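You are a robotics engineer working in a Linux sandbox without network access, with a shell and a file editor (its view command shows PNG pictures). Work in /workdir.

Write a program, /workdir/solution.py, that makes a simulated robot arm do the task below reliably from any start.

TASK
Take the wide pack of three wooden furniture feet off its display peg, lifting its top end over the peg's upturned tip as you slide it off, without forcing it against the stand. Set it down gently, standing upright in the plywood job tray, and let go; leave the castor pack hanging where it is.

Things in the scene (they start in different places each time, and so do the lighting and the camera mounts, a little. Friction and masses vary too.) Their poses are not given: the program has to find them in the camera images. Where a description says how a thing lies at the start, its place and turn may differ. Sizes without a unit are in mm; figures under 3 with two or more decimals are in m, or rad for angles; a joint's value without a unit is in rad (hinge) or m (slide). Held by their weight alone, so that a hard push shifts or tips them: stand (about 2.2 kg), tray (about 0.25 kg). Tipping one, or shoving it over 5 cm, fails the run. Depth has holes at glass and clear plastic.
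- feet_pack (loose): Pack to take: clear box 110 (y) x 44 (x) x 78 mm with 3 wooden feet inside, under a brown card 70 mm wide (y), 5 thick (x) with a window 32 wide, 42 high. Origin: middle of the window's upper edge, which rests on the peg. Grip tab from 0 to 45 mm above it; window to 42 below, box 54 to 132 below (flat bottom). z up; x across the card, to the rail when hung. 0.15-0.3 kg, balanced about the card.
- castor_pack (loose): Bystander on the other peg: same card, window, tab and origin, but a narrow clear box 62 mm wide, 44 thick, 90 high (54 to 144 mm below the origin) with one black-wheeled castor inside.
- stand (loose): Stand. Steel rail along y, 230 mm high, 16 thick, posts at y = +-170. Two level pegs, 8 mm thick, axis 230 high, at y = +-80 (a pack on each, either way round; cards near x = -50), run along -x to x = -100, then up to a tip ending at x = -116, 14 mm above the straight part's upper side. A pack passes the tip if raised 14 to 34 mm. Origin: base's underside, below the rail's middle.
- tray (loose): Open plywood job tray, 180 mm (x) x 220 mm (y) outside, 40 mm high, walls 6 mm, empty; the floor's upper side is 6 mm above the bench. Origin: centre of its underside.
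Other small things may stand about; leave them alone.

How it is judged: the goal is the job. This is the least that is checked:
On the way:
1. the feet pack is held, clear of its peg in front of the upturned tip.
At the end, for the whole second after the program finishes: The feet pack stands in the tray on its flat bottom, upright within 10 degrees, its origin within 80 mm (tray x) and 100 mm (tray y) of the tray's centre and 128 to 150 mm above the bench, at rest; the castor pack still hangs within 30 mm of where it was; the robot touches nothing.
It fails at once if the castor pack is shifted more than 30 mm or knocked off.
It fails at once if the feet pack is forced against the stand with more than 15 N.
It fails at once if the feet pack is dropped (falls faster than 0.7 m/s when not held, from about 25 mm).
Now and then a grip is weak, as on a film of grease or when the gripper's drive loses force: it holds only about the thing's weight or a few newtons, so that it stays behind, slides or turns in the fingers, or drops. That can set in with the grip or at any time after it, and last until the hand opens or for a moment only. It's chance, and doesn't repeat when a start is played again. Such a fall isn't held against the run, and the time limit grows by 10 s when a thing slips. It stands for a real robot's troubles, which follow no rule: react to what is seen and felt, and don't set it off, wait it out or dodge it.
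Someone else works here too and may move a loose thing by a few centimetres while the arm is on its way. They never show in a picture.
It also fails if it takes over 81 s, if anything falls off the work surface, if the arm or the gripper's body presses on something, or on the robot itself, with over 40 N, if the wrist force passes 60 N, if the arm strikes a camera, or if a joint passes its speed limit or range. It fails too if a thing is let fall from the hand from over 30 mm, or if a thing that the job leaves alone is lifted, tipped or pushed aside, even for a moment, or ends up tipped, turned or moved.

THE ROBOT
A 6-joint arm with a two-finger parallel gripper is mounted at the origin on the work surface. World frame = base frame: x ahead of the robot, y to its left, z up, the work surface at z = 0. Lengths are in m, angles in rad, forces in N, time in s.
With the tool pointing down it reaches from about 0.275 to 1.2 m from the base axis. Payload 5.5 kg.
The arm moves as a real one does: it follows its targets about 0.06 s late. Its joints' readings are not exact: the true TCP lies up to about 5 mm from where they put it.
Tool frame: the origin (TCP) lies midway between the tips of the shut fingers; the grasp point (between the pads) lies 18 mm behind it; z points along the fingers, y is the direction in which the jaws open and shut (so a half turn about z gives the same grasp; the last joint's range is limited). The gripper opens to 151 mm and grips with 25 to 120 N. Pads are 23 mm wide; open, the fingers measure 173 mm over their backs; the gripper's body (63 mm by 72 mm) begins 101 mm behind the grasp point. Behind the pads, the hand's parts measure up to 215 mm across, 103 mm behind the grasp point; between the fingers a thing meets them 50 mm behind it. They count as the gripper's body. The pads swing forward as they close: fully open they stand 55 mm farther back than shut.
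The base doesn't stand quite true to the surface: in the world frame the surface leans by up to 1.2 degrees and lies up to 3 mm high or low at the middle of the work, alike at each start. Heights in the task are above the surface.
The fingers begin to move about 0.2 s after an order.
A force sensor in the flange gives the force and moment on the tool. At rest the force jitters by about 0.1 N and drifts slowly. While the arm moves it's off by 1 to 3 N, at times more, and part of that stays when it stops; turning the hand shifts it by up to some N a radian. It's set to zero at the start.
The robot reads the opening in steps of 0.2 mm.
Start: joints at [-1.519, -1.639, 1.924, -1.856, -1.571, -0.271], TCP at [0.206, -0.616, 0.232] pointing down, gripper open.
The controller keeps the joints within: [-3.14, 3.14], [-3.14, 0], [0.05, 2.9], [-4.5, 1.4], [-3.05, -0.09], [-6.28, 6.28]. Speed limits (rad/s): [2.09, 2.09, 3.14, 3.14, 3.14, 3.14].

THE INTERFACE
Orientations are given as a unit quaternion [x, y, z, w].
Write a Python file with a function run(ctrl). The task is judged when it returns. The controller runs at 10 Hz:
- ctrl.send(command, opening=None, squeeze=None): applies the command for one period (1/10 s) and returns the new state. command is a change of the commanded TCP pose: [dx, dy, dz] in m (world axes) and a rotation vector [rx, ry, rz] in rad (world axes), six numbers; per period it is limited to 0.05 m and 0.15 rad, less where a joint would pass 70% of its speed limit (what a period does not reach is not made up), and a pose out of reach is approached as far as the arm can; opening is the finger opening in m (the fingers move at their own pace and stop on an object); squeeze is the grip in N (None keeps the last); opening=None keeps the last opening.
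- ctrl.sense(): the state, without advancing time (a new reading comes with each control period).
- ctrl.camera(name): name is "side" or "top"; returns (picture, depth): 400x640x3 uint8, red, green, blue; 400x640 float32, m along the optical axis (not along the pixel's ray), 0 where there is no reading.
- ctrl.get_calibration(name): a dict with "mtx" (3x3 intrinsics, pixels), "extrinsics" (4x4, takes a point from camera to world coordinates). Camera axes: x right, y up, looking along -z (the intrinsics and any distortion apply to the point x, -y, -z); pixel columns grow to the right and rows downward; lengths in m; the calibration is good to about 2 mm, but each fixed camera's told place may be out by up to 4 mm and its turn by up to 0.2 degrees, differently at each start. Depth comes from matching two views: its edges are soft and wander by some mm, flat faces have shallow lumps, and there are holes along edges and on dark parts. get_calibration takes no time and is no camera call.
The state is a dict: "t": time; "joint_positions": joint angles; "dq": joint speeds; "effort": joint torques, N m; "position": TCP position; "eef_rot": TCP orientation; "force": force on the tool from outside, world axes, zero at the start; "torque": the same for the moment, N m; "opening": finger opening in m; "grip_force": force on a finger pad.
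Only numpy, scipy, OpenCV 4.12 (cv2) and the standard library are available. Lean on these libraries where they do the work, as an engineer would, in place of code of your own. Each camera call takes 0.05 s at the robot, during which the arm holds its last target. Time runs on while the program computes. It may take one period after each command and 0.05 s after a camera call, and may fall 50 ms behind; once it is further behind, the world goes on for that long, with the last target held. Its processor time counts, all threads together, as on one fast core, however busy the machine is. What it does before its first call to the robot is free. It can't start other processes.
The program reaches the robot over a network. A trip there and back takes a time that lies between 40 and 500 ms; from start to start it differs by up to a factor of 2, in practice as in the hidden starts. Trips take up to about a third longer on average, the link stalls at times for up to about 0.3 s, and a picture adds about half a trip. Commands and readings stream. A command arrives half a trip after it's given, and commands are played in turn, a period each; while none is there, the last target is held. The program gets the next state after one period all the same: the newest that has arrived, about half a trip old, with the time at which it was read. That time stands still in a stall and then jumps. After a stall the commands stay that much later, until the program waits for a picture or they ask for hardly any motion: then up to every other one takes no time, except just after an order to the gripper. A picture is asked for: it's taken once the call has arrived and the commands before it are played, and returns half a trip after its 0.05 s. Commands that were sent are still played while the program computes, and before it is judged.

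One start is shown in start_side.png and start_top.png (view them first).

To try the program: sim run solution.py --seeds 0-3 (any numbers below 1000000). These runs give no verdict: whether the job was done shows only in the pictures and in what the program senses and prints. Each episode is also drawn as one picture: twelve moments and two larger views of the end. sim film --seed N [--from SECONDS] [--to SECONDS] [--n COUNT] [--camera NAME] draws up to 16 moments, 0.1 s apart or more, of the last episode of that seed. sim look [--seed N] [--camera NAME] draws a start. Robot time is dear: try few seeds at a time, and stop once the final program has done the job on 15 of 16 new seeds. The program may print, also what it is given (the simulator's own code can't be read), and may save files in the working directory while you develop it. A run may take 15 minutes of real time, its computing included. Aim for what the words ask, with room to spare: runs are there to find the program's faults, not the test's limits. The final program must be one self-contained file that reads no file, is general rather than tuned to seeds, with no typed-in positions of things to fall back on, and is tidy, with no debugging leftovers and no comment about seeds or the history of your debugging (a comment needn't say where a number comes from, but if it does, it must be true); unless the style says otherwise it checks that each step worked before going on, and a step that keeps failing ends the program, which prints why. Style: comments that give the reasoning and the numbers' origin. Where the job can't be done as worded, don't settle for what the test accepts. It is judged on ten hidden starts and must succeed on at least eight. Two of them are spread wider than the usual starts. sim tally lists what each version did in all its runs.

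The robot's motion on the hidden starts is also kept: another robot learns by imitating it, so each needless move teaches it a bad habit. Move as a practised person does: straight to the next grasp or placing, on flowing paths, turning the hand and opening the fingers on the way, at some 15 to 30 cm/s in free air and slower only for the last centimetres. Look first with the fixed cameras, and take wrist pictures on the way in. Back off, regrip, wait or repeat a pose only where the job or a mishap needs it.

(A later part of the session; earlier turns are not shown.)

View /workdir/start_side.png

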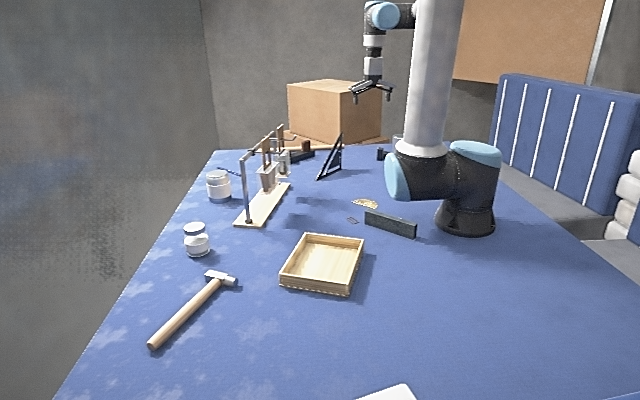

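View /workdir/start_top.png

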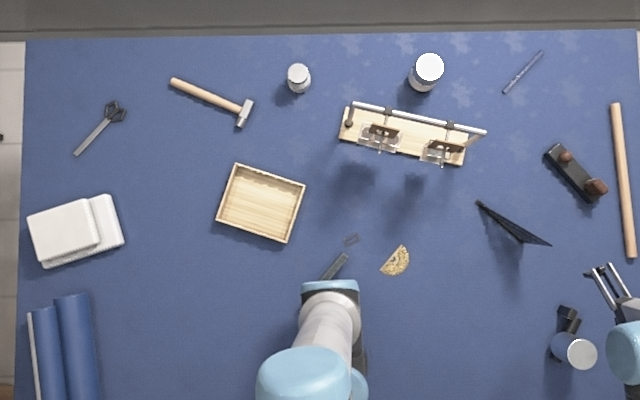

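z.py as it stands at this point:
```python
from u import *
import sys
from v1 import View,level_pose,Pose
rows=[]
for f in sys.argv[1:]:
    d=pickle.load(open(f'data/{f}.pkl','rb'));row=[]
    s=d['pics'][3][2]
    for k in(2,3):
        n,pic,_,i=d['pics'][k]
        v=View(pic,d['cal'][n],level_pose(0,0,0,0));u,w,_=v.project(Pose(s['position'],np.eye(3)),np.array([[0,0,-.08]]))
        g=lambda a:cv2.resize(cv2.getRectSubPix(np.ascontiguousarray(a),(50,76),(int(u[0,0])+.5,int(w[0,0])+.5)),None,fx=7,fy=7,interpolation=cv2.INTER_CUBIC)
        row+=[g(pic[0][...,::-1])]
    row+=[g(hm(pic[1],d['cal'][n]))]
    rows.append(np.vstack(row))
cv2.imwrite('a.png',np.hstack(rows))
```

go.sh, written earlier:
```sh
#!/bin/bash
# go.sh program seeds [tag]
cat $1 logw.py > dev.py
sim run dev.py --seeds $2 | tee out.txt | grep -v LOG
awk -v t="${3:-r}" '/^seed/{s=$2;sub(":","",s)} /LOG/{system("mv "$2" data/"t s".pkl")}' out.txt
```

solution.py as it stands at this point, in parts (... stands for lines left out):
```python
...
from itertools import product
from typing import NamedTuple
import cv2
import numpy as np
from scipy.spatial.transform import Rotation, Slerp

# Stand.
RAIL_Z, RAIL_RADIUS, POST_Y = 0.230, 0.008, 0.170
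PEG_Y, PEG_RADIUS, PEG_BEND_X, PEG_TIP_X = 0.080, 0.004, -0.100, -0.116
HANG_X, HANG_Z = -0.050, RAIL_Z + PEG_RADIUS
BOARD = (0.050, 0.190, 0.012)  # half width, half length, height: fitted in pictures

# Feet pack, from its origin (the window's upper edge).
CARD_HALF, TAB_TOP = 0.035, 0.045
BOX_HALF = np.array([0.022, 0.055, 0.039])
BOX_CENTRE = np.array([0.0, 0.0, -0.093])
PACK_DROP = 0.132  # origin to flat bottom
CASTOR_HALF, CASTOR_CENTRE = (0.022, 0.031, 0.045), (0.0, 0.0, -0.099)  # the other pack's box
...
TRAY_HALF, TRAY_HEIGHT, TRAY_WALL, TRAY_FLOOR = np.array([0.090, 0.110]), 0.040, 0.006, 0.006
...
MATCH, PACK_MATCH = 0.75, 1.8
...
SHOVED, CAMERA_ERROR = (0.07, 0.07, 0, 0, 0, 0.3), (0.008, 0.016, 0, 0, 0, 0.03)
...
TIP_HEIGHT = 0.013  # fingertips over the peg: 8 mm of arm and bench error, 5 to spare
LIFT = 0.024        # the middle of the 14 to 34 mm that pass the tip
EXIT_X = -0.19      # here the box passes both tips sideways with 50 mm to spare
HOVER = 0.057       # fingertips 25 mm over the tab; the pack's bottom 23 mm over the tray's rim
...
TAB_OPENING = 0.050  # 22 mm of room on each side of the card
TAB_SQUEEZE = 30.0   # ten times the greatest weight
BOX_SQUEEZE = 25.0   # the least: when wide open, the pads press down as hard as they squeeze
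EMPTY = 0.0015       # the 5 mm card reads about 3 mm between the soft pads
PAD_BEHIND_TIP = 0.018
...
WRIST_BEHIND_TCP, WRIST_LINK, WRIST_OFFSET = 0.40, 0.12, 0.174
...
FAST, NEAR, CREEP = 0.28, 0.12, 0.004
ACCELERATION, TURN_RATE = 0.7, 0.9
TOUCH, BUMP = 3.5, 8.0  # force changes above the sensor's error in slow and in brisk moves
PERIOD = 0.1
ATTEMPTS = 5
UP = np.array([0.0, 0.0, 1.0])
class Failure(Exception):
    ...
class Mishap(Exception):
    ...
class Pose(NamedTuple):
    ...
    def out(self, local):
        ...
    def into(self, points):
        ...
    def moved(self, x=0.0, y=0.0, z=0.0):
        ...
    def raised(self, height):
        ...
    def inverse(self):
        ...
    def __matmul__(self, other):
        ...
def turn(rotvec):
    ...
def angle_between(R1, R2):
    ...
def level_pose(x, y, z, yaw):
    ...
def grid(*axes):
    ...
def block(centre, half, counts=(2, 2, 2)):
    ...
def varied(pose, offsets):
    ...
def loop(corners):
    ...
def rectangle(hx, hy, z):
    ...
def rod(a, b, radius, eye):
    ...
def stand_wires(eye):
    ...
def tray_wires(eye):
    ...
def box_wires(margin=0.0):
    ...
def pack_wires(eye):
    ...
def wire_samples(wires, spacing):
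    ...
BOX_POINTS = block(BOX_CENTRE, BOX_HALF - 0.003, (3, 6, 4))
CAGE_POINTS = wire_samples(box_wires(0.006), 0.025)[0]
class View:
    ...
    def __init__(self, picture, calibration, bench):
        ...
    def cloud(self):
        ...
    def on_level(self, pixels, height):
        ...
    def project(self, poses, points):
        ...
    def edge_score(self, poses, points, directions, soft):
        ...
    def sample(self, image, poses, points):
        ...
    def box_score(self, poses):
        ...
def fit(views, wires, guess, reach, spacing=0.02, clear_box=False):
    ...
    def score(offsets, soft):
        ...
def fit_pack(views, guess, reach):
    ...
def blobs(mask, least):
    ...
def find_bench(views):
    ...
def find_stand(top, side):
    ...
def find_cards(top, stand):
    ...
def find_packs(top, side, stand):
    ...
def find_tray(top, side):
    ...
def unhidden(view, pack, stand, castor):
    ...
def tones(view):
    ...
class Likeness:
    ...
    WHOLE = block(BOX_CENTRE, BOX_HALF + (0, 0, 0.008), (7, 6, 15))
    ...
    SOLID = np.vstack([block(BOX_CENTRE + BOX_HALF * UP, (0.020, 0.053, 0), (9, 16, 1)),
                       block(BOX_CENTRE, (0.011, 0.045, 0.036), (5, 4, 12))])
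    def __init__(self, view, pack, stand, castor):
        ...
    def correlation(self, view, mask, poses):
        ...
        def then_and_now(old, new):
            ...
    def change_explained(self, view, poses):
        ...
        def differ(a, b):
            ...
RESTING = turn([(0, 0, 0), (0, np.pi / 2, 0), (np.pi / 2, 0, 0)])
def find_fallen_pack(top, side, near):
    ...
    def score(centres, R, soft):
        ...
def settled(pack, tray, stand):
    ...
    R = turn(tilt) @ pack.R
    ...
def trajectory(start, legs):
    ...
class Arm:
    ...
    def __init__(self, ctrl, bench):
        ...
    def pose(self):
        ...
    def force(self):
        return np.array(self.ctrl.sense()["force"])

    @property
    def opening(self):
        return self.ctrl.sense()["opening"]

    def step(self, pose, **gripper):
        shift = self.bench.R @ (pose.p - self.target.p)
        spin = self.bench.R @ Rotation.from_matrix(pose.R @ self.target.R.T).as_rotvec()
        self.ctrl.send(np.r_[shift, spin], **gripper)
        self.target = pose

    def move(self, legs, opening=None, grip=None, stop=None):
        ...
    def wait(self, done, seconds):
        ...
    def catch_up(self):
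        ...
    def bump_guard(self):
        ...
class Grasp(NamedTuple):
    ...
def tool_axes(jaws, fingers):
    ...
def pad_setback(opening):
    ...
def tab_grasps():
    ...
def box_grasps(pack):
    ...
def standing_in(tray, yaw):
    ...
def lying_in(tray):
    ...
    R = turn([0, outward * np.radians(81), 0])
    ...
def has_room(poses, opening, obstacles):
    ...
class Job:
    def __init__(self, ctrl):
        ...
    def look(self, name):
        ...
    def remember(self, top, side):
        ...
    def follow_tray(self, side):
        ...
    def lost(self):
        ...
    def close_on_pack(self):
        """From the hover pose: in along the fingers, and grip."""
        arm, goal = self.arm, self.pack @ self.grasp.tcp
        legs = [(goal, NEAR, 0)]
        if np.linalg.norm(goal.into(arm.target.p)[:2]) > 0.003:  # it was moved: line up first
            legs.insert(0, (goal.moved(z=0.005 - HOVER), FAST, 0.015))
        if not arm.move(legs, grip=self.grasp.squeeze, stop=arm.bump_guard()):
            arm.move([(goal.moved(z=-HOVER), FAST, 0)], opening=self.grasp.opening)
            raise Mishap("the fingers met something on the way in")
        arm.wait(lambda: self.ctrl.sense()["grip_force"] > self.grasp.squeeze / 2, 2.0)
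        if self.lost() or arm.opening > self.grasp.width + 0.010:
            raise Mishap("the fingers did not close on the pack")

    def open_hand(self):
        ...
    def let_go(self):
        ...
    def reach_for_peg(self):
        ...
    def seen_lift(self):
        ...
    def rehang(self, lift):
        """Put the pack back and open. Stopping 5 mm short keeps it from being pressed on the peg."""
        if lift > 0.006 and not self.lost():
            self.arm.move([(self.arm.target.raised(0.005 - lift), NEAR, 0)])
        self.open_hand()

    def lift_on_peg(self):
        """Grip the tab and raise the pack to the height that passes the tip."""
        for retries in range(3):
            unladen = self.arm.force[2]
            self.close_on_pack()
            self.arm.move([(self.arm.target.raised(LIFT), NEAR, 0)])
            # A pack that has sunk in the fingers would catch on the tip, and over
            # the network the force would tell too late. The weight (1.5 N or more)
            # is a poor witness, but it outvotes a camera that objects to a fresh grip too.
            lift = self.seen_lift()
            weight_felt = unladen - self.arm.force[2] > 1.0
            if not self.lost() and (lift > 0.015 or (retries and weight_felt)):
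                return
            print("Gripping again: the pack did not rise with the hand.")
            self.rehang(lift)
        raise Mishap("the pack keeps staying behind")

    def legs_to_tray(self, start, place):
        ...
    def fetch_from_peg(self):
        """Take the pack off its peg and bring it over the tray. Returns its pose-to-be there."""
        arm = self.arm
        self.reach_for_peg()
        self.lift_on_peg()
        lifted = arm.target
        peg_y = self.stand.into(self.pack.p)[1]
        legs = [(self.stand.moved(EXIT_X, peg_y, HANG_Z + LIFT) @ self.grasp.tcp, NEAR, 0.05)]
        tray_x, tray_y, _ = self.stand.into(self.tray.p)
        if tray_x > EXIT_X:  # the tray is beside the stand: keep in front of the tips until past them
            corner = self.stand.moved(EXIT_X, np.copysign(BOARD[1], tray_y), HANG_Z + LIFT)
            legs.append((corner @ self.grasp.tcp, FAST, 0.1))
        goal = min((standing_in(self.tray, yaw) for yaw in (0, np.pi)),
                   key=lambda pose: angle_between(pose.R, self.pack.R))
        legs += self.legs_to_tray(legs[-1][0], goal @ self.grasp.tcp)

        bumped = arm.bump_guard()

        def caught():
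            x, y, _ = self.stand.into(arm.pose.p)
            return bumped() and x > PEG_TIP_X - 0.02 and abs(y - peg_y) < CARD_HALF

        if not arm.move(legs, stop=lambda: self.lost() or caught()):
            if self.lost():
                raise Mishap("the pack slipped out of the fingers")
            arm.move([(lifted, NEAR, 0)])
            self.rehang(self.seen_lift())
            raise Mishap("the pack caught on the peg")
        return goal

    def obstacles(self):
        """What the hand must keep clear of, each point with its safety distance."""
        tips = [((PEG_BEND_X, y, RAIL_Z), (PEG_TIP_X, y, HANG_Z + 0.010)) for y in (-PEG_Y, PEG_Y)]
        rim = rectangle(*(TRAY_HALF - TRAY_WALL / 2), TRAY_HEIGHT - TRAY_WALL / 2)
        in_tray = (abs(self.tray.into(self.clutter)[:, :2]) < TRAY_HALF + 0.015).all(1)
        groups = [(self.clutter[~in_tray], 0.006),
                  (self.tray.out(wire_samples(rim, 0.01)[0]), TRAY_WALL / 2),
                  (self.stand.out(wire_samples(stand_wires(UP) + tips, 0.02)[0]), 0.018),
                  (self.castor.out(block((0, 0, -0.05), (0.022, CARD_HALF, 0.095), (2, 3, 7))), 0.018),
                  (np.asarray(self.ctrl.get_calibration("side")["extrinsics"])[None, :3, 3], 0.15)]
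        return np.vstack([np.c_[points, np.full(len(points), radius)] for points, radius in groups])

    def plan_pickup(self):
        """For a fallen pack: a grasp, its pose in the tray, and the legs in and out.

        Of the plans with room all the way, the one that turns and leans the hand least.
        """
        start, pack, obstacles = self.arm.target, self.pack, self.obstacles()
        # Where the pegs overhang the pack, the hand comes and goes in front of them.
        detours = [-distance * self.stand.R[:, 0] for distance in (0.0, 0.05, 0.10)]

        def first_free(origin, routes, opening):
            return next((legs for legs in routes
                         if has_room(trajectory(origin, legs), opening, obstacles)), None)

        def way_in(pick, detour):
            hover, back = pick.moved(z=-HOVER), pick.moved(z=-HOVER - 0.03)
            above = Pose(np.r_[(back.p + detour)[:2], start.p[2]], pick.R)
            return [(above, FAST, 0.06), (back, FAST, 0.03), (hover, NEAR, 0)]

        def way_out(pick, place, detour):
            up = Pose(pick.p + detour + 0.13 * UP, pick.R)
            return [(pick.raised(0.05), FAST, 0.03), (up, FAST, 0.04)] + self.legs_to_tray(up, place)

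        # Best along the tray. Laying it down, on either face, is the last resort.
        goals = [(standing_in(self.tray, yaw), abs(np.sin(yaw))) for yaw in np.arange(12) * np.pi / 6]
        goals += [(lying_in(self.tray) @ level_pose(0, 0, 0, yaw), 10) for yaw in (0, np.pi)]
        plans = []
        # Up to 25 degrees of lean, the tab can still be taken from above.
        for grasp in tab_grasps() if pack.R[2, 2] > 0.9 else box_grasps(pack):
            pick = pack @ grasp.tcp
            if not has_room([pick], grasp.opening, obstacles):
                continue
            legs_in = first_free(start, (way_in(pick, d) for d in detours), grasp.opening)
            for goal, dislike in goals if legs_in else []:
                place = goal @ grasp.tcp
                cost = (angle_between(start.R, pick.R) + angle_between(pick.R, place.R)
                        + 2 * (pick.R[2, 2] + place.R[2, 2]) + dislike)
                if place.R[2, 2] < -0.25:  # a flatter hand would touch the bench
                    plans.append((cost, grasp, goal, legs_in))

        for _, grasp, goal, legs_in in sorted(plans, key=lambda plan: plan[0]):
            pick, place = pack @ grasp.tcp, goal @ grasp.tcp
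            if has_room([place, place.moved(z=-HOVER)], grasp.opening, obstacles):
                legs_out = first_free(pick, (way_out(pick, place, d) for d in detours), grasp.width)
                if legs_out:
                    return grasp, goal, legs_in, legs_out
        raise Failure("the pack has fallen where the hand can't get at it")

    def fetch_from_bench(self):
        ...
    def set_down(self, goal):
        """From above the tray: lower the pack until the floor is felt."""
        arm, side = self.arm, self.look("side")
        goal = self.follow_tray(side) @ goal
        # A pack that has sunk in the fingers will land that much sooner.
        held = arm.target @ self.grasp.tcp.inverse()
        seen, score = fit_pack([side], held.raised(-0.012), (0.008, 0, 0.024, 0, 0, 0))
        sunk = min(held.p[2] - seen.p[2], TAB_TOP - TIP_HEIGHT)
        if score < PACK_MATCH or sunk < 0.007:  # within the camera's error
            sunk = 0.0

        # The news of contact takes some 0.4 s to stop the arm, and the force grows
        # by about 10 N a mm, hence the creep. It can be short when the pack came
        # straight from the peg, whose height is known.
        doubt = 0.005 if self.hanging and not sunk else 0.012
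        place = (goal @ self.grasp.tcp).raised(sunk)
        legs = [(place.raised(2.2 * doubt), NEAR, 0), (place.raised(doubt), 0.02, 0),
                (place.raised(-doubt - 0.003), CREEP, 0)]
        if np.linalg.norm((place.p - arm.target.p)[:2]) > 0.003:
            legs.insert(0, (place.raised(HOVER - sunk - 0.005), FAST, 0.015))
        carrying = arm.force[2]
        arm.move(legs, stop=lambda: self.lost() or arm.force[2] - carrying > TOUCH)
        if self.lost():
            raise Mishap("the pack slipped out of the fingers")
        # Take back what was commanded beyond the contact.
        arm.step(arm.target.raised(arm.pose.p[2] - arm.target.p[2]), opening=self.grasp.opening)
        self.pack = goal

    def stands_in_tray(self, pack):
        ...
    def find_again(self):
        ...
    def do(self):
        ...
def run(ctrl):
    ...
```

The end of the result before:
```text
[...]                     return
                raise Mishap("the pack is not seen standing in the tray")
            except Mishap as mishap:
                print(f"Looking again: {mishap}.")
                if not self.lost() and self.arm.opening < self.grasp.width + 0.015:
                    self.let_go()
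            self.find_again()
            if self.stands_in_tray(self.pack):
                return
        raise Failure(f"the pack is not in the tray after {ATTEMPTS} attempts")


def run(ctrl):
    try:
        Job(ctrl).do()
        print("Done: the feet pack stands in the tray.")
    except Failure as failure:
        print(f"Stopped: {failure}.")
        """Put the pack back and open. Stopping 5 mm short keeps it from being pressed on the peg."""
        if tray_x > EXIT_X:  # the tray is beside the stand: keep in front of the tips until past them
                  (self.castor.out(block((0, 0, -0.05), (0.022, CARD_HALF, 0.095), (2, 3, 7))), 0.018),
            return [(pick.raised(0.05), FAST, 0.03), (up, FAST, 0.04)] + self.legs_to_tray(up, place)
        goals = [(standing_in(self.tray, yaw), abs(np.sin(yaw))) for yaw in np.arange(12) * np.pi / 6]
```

```bash
cd /workdir; python3 - <<'E'
s=open('work.py').read()
def rep(a,b):
    global s
    assert s.count(a)==1,a
    s=s.replace(a,b)
rep("HANG_X, HANG_Z = -0.050, RAIL_Z + PEG_RADIUS","HANG_Z = RAIL_Z + PEG_RADIUS  # a hanging pack's origin")
rep('''            if not self.lost() and (lift > 0.015 or (retries and weight_felt)):
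                return
            print("Gripping again: the pack did not rise with the hand.")
''','''            firm = not self.lost() and self.arm.grip_force > 0.7 * self.grasp.squeeze
            if firm and (lift > 0.015 or (retries and weight_felt)):
                return
            print("Gripping again: the grip is weak or the pack did not rise with the hand.")
''')
rep('''    def step(self''','''    @property
    def grip_force(self):
        return self.ctrl.sense()["grip_force"]

    def step(self''')
rep('lambda: self.ctrl.sense()["grip_force"]','lambda: arm.grip_force')
rep("Stopping 5 mm short keeps it from being pressed on the peg.","Stop 5 mm short, so as not to press it on the peg.")
rep("        if tray_x > EXIT_X:  # the tray is beside the stand: keep in front of the tips until past them\n","        if tray_x > EXIT_X:  # it is beside the stand: keep in front of the tips until past them\n")
rep("(self.castor.out(block((0, 0, -0.05), (0.022, CARD_HALF, 0.095), (2, 3, 7))), 0.018)","(self.castor.out(castor), 0.018)")
rep("        in_tray = (abs","        castor = block((0, 0, -0.05), (0.022, CARD_HALF, 0.095), (2, 3, 7))\n        in_tray = (abs")
rep("            return [(pick.raised(0.05), FAST, 0.03), (up, FAST, 0.04)] + self.legs_to_tray(up, place)","            return [(pick.raised(0.05), FAST, 0.03), (up, FAST, 0.04),\n                    *self.legs_to_tray(up, place)]")
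rep("abs(np.sin(yaw))) for yaw","abs(np.sin(yaw)))\n                 for yaw")
rep("        # Take back what was commanded beyond the contact.\n","""        # If no floor was felt, the pack has met it all the same and slid up in a weak
        # grip; the last picture checks that. Take back what was commanded beyond contact.
""")
open('work.py','w').write(s)
E
grep -v "print('DBG" work.py > solution.py
cat > shove.py <<'E'

# test harness: make the first look stale, as if the stand and the pack had been moved since
_init=Job.__init__
def init(s,c):
    _init(s,c);T=s.stand@level_pose(.025,-.03,0,.1)@s.stand.inverse();print('true pack',s.pack.p)
    s.stand,s.pack,s.castor,s.stand_from_side=(T@p for p in(s.stand,s.pack.moved(x=-.02),s.castor,s.stand_from_side))
Job.__init__=init
_l=Job.lift_on_peg
def l(s):print('found pack',s.pack.p);_l(s)
Job.lift_on_peg=l
E
cat work.py shove.py drop.py > wd.py; ./go.sh wd.py 12,14 e | cut -c1-200
```

```text
seed 12: ran (29.92 s, 0.62 s of it while the program computed)
  peaks (forces smoothed over 0.04 s; joint_speed as a share of its limit): {'wrist_N': 12.84, 'joint_speed': 0.53}
  printed:
    DBG packs [(array([-0.049, -0.08 ]), np.float64(2.18)), (array([-0.058,  0.08 ]), np.float64(1.71))]
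    true pack [ 0.5040151  -0.22112227  0.234     ]
    DBG stand 1.24 [-0.0263  0.0418 -0.    ]
    DBG slide 0.0188 0.99
    found pack [ 0.5033187  -0.22046218  0.234     ]
    DBG lift [0.006 0.02 ] 5.24 0.02
    INJECT 8.8 [0.43 0.15 0.27]
    DBG tray 1.36 [-0.0011 -0.005   0.    ]
    DBG sunk 0.0203 0.99
    DBG touch 0.057 0.0536
    Looking again: the pack slipped out of the fingers.
    DBG tray 1.42 [-0.0012 -0.005   0.    ]
    DBG fallen [(array([0.404, 0.302, 0.152]), array([0.25, 0.2 , 0.95]), np.float64(2.18)), (array([0.339, 0.317, 0.095]), array([-0.88, -0.07,  0.47]), np.float64(2.44)), (array([0.329, 0.317, 0.057
    DBG plan [0.407 0.318 0.081] [ 0.29  0.07 -0.96] [-0.71  0.02 -0.71]
    DBG tray 1.36 [-0.0012 -0.0049  0.    ]
    DBG sunk 0.0127 2.26
    DBG touch 0.0007 -0.0006
    DBG tray 1.35 [-0.0012 -0.0049  0.    ]
    DBG final 2.31 [ 0.    -0.012  0.138]
    Done: the feet pack stands in the tray.
seed 14: ran (48.4 s, 1.43 s of it while the program computed)
  peaks (forces smoothed over 0.04 s; joint_speed as a share of its limit): {'wrist_N': 34.28, 'joint_speed': 0.46}
  printed:
    DBG packs [(array([-0.057, -0.08 ]), np.float64(1.69)), (array([-0.054,  0.08 ]), np.float64(2.5))]
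    true pack [0.52779667 0.019205   0.234     ]
    DBG stand 1.27 [-0.024   0.0328  0.    ]
    DBG slide 0.02 1.0
    found pack [0.5276835  0.01819653 0.234     ]
    DBG lift [0.004 0.022] 4.19 0.024
    INJECT 8.1167 [0.39 0.03 0.27]
    Looking again: the pack slipped out of the fingers.
    DBG tray 1.42 [ 0.0029 -0.0008  0.    ]
    DBG fallen [(array([0.57 , 0.126, 0.151]), array([ 0.04, -0.63,  0.78]), np.float64(1.45)), (array([ 0.594,  0.1  , -0.025]), array([-0.19,  0.22, -0.96]), np.float64(1.3)), (array([ 0.597, -0.034
    DBG plan [0.308 0.168 0.047] [-0.  0. -1.] [ 0.15 -0.04 -0.99]
    DBG tray 1.21 [ 0.0034 -0.0009  0.    ]
    DBG sunk 0.0043 2.36
    DBG touch 0.0006 -0.0006
    DBG tray 1.36 [ 0.0033 -0.0014  0.    ]
    DBG final 1.73 [ 0.083 -0.001  0.04 ]
    Looking again: the pack is not seen standing in the tray.
    DBG tray 1.47 [ 0.0033 -0.0014  0.    ]
    DBG fallen [(array([0.46 , 0.335, 0.134]), array([ 0.42, -0.18,  0.89]), np.float64(1.92)), (array([0.517, 0.332, 0.037]), array([-0.96,  0.26, -0.04]), np.float64(2.37)), (array([0.517, 0.329, 0.
    DBG plan [0.449 0.346 0.062] [-0.45  0.37 -0.82] [ 0.83 -0.23 -0.5 ]
    DBG tray 1.22 [ 0.0023 -0.001   0.    ]
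    DBG sunk 0.0018 1.63
    DBG touch 0.0027 0.0014
    DBG tray 1.37 [ 0.0028 -0.0011  0.    ]
    DBG final 2.23 [0.018 0.    0.138]
    Done: the feet pack stands in the tray.
seed 12 drawn, picture: /workdir/pics/film_33_12.png
seed 14 drawn, picture: /workdir/pics/film_33_14.png
2 run
```

```bash
cd /workdir; cat > ends.py <<'E'
import cv2,glob,sys,numpy as np
a,b=map(int,sys.argv[1:]);I=[cv2.imread(glob.glob(f'pics/film_*_{i}.png')[-1])[725:,680:1080] for i in range(a,b+1)]
cv2.imwrite('a.png',np.vstack([np.hstack(I[i:i+4]) for i in range(0,len(I),4)]))
E
sim run solution.py --seeds 100-107 | grep -v drawn; python3 ends.py 100 107
```

View /workdir/a.png

```text
seed 100: ran (15.48 s, 0.26 s of it while the program computed)
  peaks (forces smoothed over 0.04 s; joint_speed as a share of its limit): {'wrist_N': 13.79, 'joint_speed': 0.34}
  printed:
    Done: the feet pack stands in the tray.
seed 101: ran (16.24 s, 0.23 s of it while the program computed)
  peaks (forces smoothed over 0.04 s; joint_speed as a share of its limit): {'wrist_N': 17.77, 'joint_speed': 0.3}
  printed:
    Done: the feet pack stands in the tray.
seed 102: ran (16.03 s, 0.24 s of it while the program computed)
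  peaks (forces smoothed over 0.04 s; joint_speed as a share of its limit): {'wrist_N': 18.41, 'joint_speed': 0.33}; upsets: ['tray was moved 26 mm at 10.0 s']
  printed:
    Done: the feet pack stands in the tray.
seed 103: ran (14.71 s, 0.24 s of it while the program computed)
  peaks (forces smoothed over 0.04 s; joint_speed as a share of its limit): {'wrist_N': 10.76, 'joint_speed': 0.36}; upsets: ['tray was moved 18 mm at 8.8 s']
  printed:
    Done: the feet pack stands in the tray.
seed 104: ran (15.54 s, 0.29 s of it while the program computed)
  peaks (forces smoothed over 0.04 s; joint_speed as a share of its limit): {'wrist_N': 16.96, 'joint_speed': 0.31}
  printed:
    Done: the feet pack stands in the tray.
seed 105: ran (16.87 s, 0.22 s of it while the program computed)
  peaks (forces smoothed over 0.04 s; joint_speed as a share of its limit): {'wrist_N': 16.55, 'joint_speed': 0.3}; upsets: ['tray was moved 29 mm at 12.0 s']
  printed:
    Gripping again: the grip is weak or the pack did not rise with the hand.
    Done: the feet pack stands in the tray.
seed 106: ran (15.47 s, 0.28 s of it while the program computed)
  peaks (forces smoothed over 0.04 s; joint_speed as a share of its limit): {'wrist_N': 16.16, 'joint_speed': 0.31}
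  printed:
    Done: the feet pack stands in the tray.
seed 107: ran (16.28 s, 0.23 s of it while the program computed)
  peaks (forces smoothed over 0.04 s; joint_speed as a share of its limit): {'wrist_N': 11.3, 'joint_speed': 0.36}
  printed:
    Gripping again: the grip is weak or the pack did not rise with the hand.
    Done: the feet pack stands in the tray.
8 run
```

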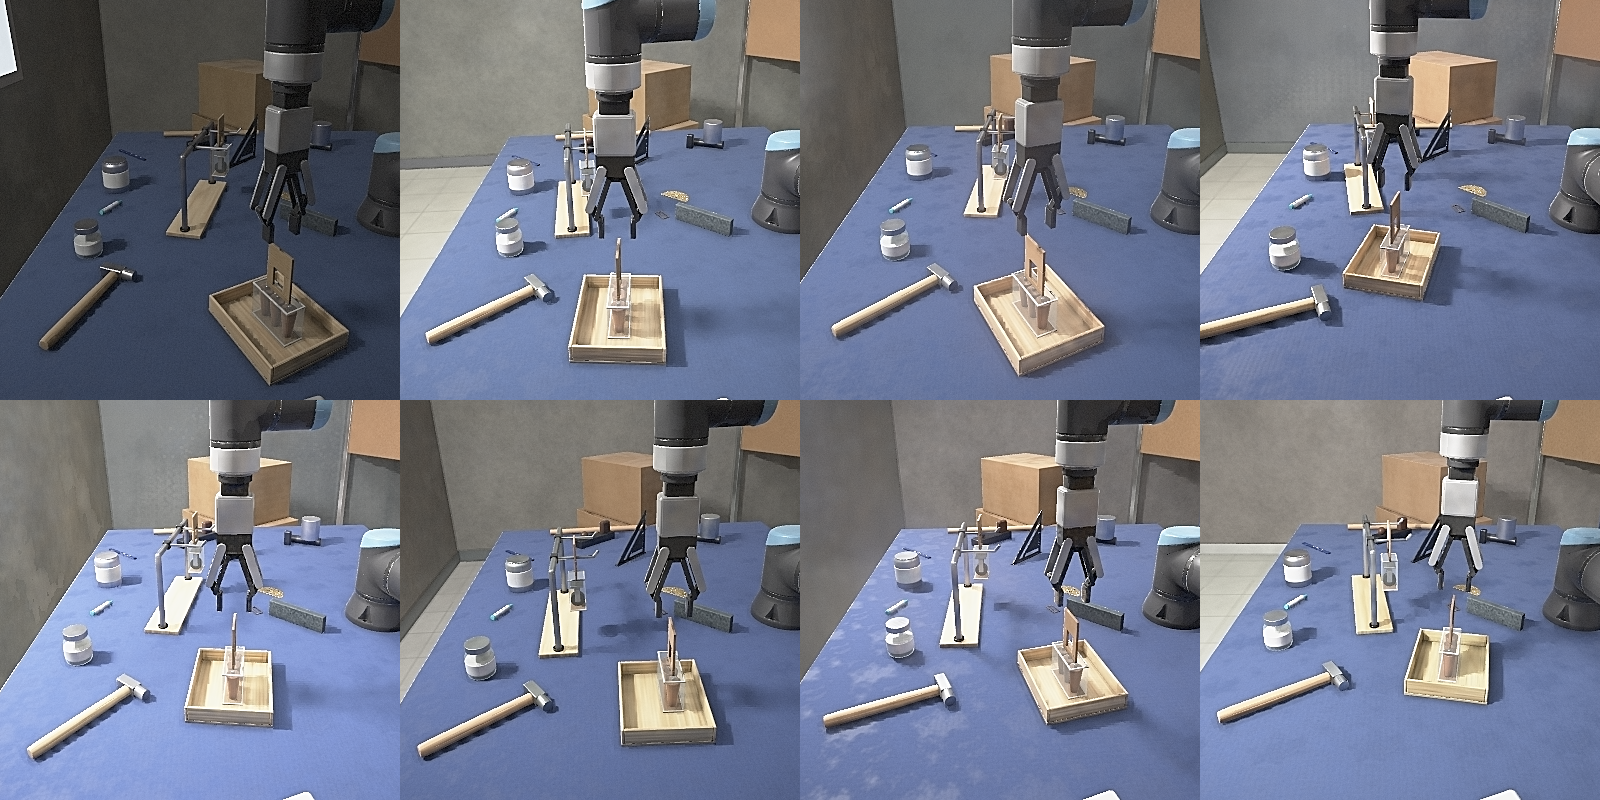

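```bash
cd /workdir; ./go.sh work.py 105,107 r | grep -v drawn; python3 t7.py r105 r107; python3 z.py r105 r107
```

View /workdir/a.png

```text
seed 105: ran (15.42 s, 0.28 s of it while the program computed)
  peaks (forces smoothed over 0.04 s; joint_speed as a share of its limit): {'wrist_N': 26.41, 'joint_speed': 0.3}; upsets: ['tray was moved 29 mm at 9.9 s']
  printed:
    DBG packs [(array([-0.053, -0.08 ]), np.float64(2.15)), (array([-0.05,  0.08]), np.float64(1.57))]
    DBG stand 1.12 [-0.      0.0003  0.    ]
    DBG slide -0.0 0.98
    DBG lift [0.002 0.022] 2.68 0.024
    DBG tray 1.28 [-0.0005  0.0005  0.    ]
    DBG sunk -0.0053 2.43
    DBG touch -0.0004 -0.0024
    DBG tray 1.27 [0.0213 0.0181 0.    ]
    DBG final 2.28 [-0.018 -0.03   0.138]
    Done: the feet pack stands in the tray.
seed 107: ran (14.23 s, 0.25 s of it while the program computed)
  peaks (forces smoothed over 0.04 s; joint_speed as a share of its limit): {'wrist_N': 17.52, 'joint_speed': 0.36}
  printed:
    DBG packs [(array([-0.062, -0.08 ]), np.float64(2.3)), (array([-0.059,  0.08 ]), np.float64(1.71))]
    DBG stand 1.13 [-0.0001  0.0012 -0.    ]
    DBG slide 0.0004 0.99
    DBG lift [0.004 0.022] 0.93 0.026000000000000002
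    DBG tray 1.34 [0.0018 0.0037 0.    ]
    DBG sunk -0.0023 2.73
    DBG touch 0.0018 0.0004
    DBG tray 1.39 [0.0018 0.0037 0.    ]
    DBG final 2.5 [0.004 0.004 0.138]
    Done: the feet pack stands in the tray.
2 run
Traceback (most recent call last):
  File "/workdir/t7.py", line 23, in <module>
    o=Likeness(V[a],pack,stand,castor).match(V[k],pack,stand,castor,offs).reshape(11,-1,3).max((0,2))
      ^^^^^^^^^^^^^^^^^^^^^^^^^^^^^^^^^^^^^^
AttributeError: 'Likeness' object has no attribute 'match'
```

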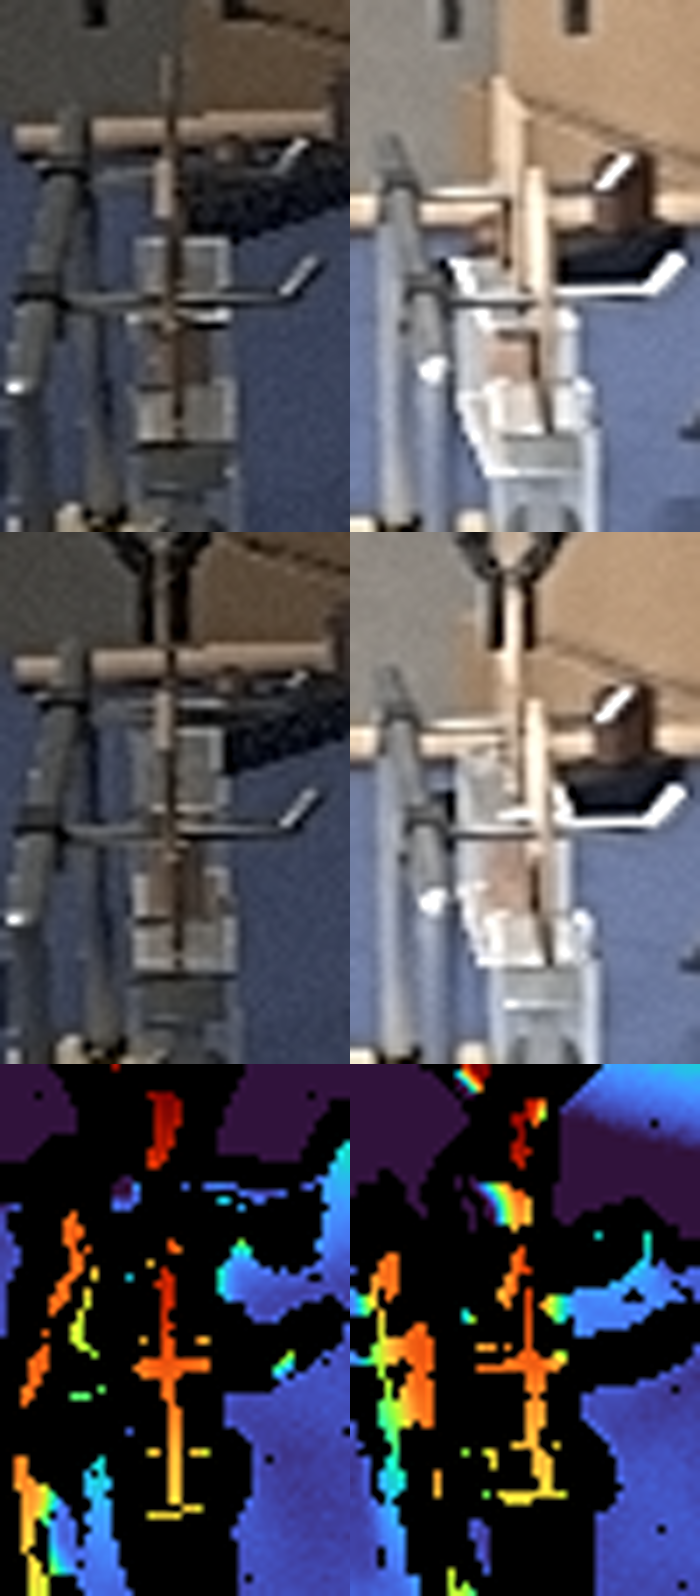

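```bash
cd /workdir; sim run solution.py --seeds 108-115 | grep -v drawn; python3 ends.py 108 115
```

View /workdir/a.png

```text
seed 108: ran (15.79 s, 0.23 s of it while the program computed)
  peaks (forces smoothed over 0.04 s; joint_speed as a share of its limit): {'wrist_N': 19.74, 'joint_speed': 0.38}; upsets: ['tray was moved 27 mm at 9.4 s']
  printed:
    Done: the feet pack stands in the tray.
seed 109: ran (14.35 s, 0.28 s of it while the program computed)
  peaks (forces smoothed over 0.04 s; joint_speed as a share of its limit): {'wrist_N': 11.2, 'joint_speed': 0.31}
  printed:
    Done: the feet pack stands in the tray.
seed 110: ran (14.35 s, 0.25 s of it while the program computed)
  peaks (forces smoothed over 0.04 s; joint_speed as a share of its limit): {'wrist_N': 14.6, 'joint_speed': 0.31}
  printed:
    Done: the feet pack stands in the tray.
seed 111: ran (14.36 s, 0.24 s of it while the program computed)
  peaks (forces smoothed over 0.04 s; joint_speed as a share of its limit): {'wrist_N': 13.7, 'joint_speed': 0.39}
  printed:
    Done: the feet pack stands in the tray.
seed 112: ran (14.32 s, 0.22 s of it while the program computed)
  peaks (forces smoothed over 0.04 s; joint_speed as a share of its limit): {'wrist_N': 12.72, 'joint_speed': 0.36}
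  printed:
    Done: the feet pack stands in the tray.
seed 113: ran (14.69 s, 0.23 s of it while the program computed)
  peaks (forces smoothed over 0.04 s; joint_speed as a share of its limit): {'wrist_N': 13.27, 'joint_speed': 0.36}
  printed:
    Done: the feet pack stands in the tray.
seed 114: ran (15.63 s, 0.22 s of it while the program computed)
  peaks (forces smoothed over 0.04 s; joint_speed as a share of its limit): {'wrist_N': 17.04, 'joint_speed': 0.36}
  printed:
    Done: the feet pack stands in the tray.
seed 115: ran (13.77 s, 0.22 s of it while the program computed)
  peaks (forces smoothed over 0.04 s; joint_speed as a share of its limit): {'wrist_N': 13.32, 'joint_speed': 0.34}
  printed:
    Done: the feet pack stands in the tray.
8 run
```

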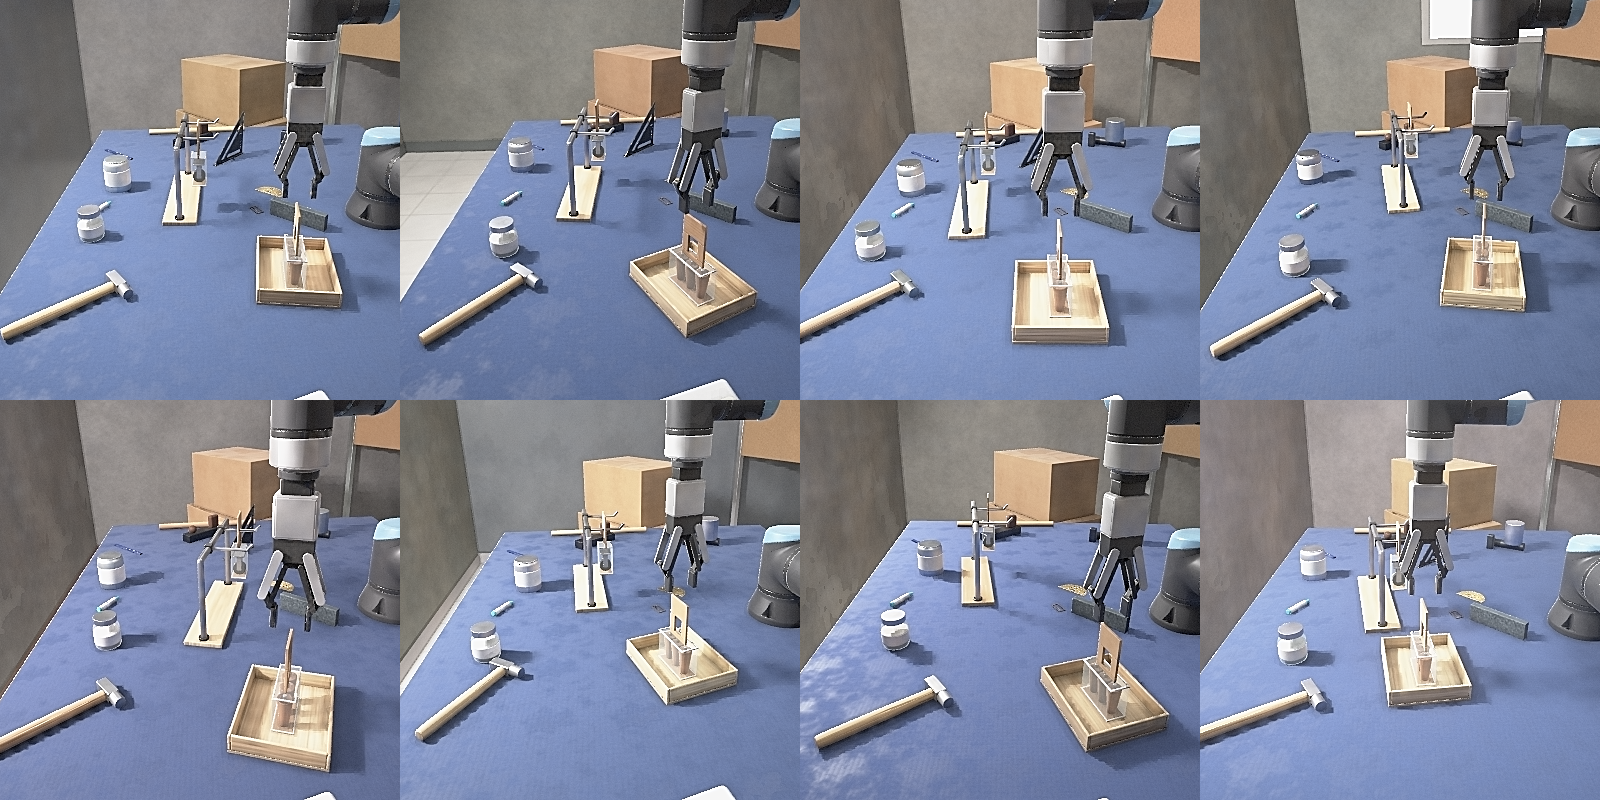

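```bash
cd /workdir; grep -nE "DBG|seed|open\(|pickle|print\(" solution.py; wc -l solution.py; python3 -c "import solution"; sim tally
```

```text
853:            print("Gripping again: the grip is weak or the pack did not rise with the hand.")
1049:                print(f"Looking again: {mishap}.")
1061:        print("Done: the feet pack stands in the tray.")
1063:        print(f"Stopped: {failure}.")
1063 solution.py
version 1, cap.py: 6 runs, on seeds 0-5; peak wrist force 0 N, highest fall 0 mm, largest shift of a thing to be left alone 1 mm
version 2, dev.py: 4 runs, on seeds 0-3; peak wrist force 24 N, highest fall 0 mm, largest shift of a thing to be left alone 1 mm
version 3, dev.py: 8 runs, on seeds 4-11; peak wrist force 25 N, highest fall 0 mm, largest shift of a thing to be left alone 1 mm
version 4, dev.py: 4 runs, on seeds 12-15; peak wrist force 24 N, highest fall 92 mm, largest shift of a thing to be left alone 1 mm
version 5, dev.py: 5 runs, on seeds 12-14,16-17; peak wrist force 95 N, highest fall 105 mm, largest shift of a thing to be left alone 3 mm
version 6, dev.py: 4 runs, on seeds 14-15,17-18; peak wrist force 48 N, highest fall 92 mm, largest shift of a thing to be left alone 2 mm
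version 7, dev.py: 2 runs, on seeds 12,14; peak wrist force 34 N, highest fall 81 mm, largest shift of a thing to be left alone 1 mm
version 8, solution.py as it stands: 16 runs, on seeds 100-115; peak wrist force 20 N, highest fall 0 mm, largest shift of a thing to be left alone 1 mm
version 9, dev.py: 2 runs, on seeds 105,107; peak wrist force 26 N, highest fall 0 mm, largest shift of a thing to be left alone 1 mm
```

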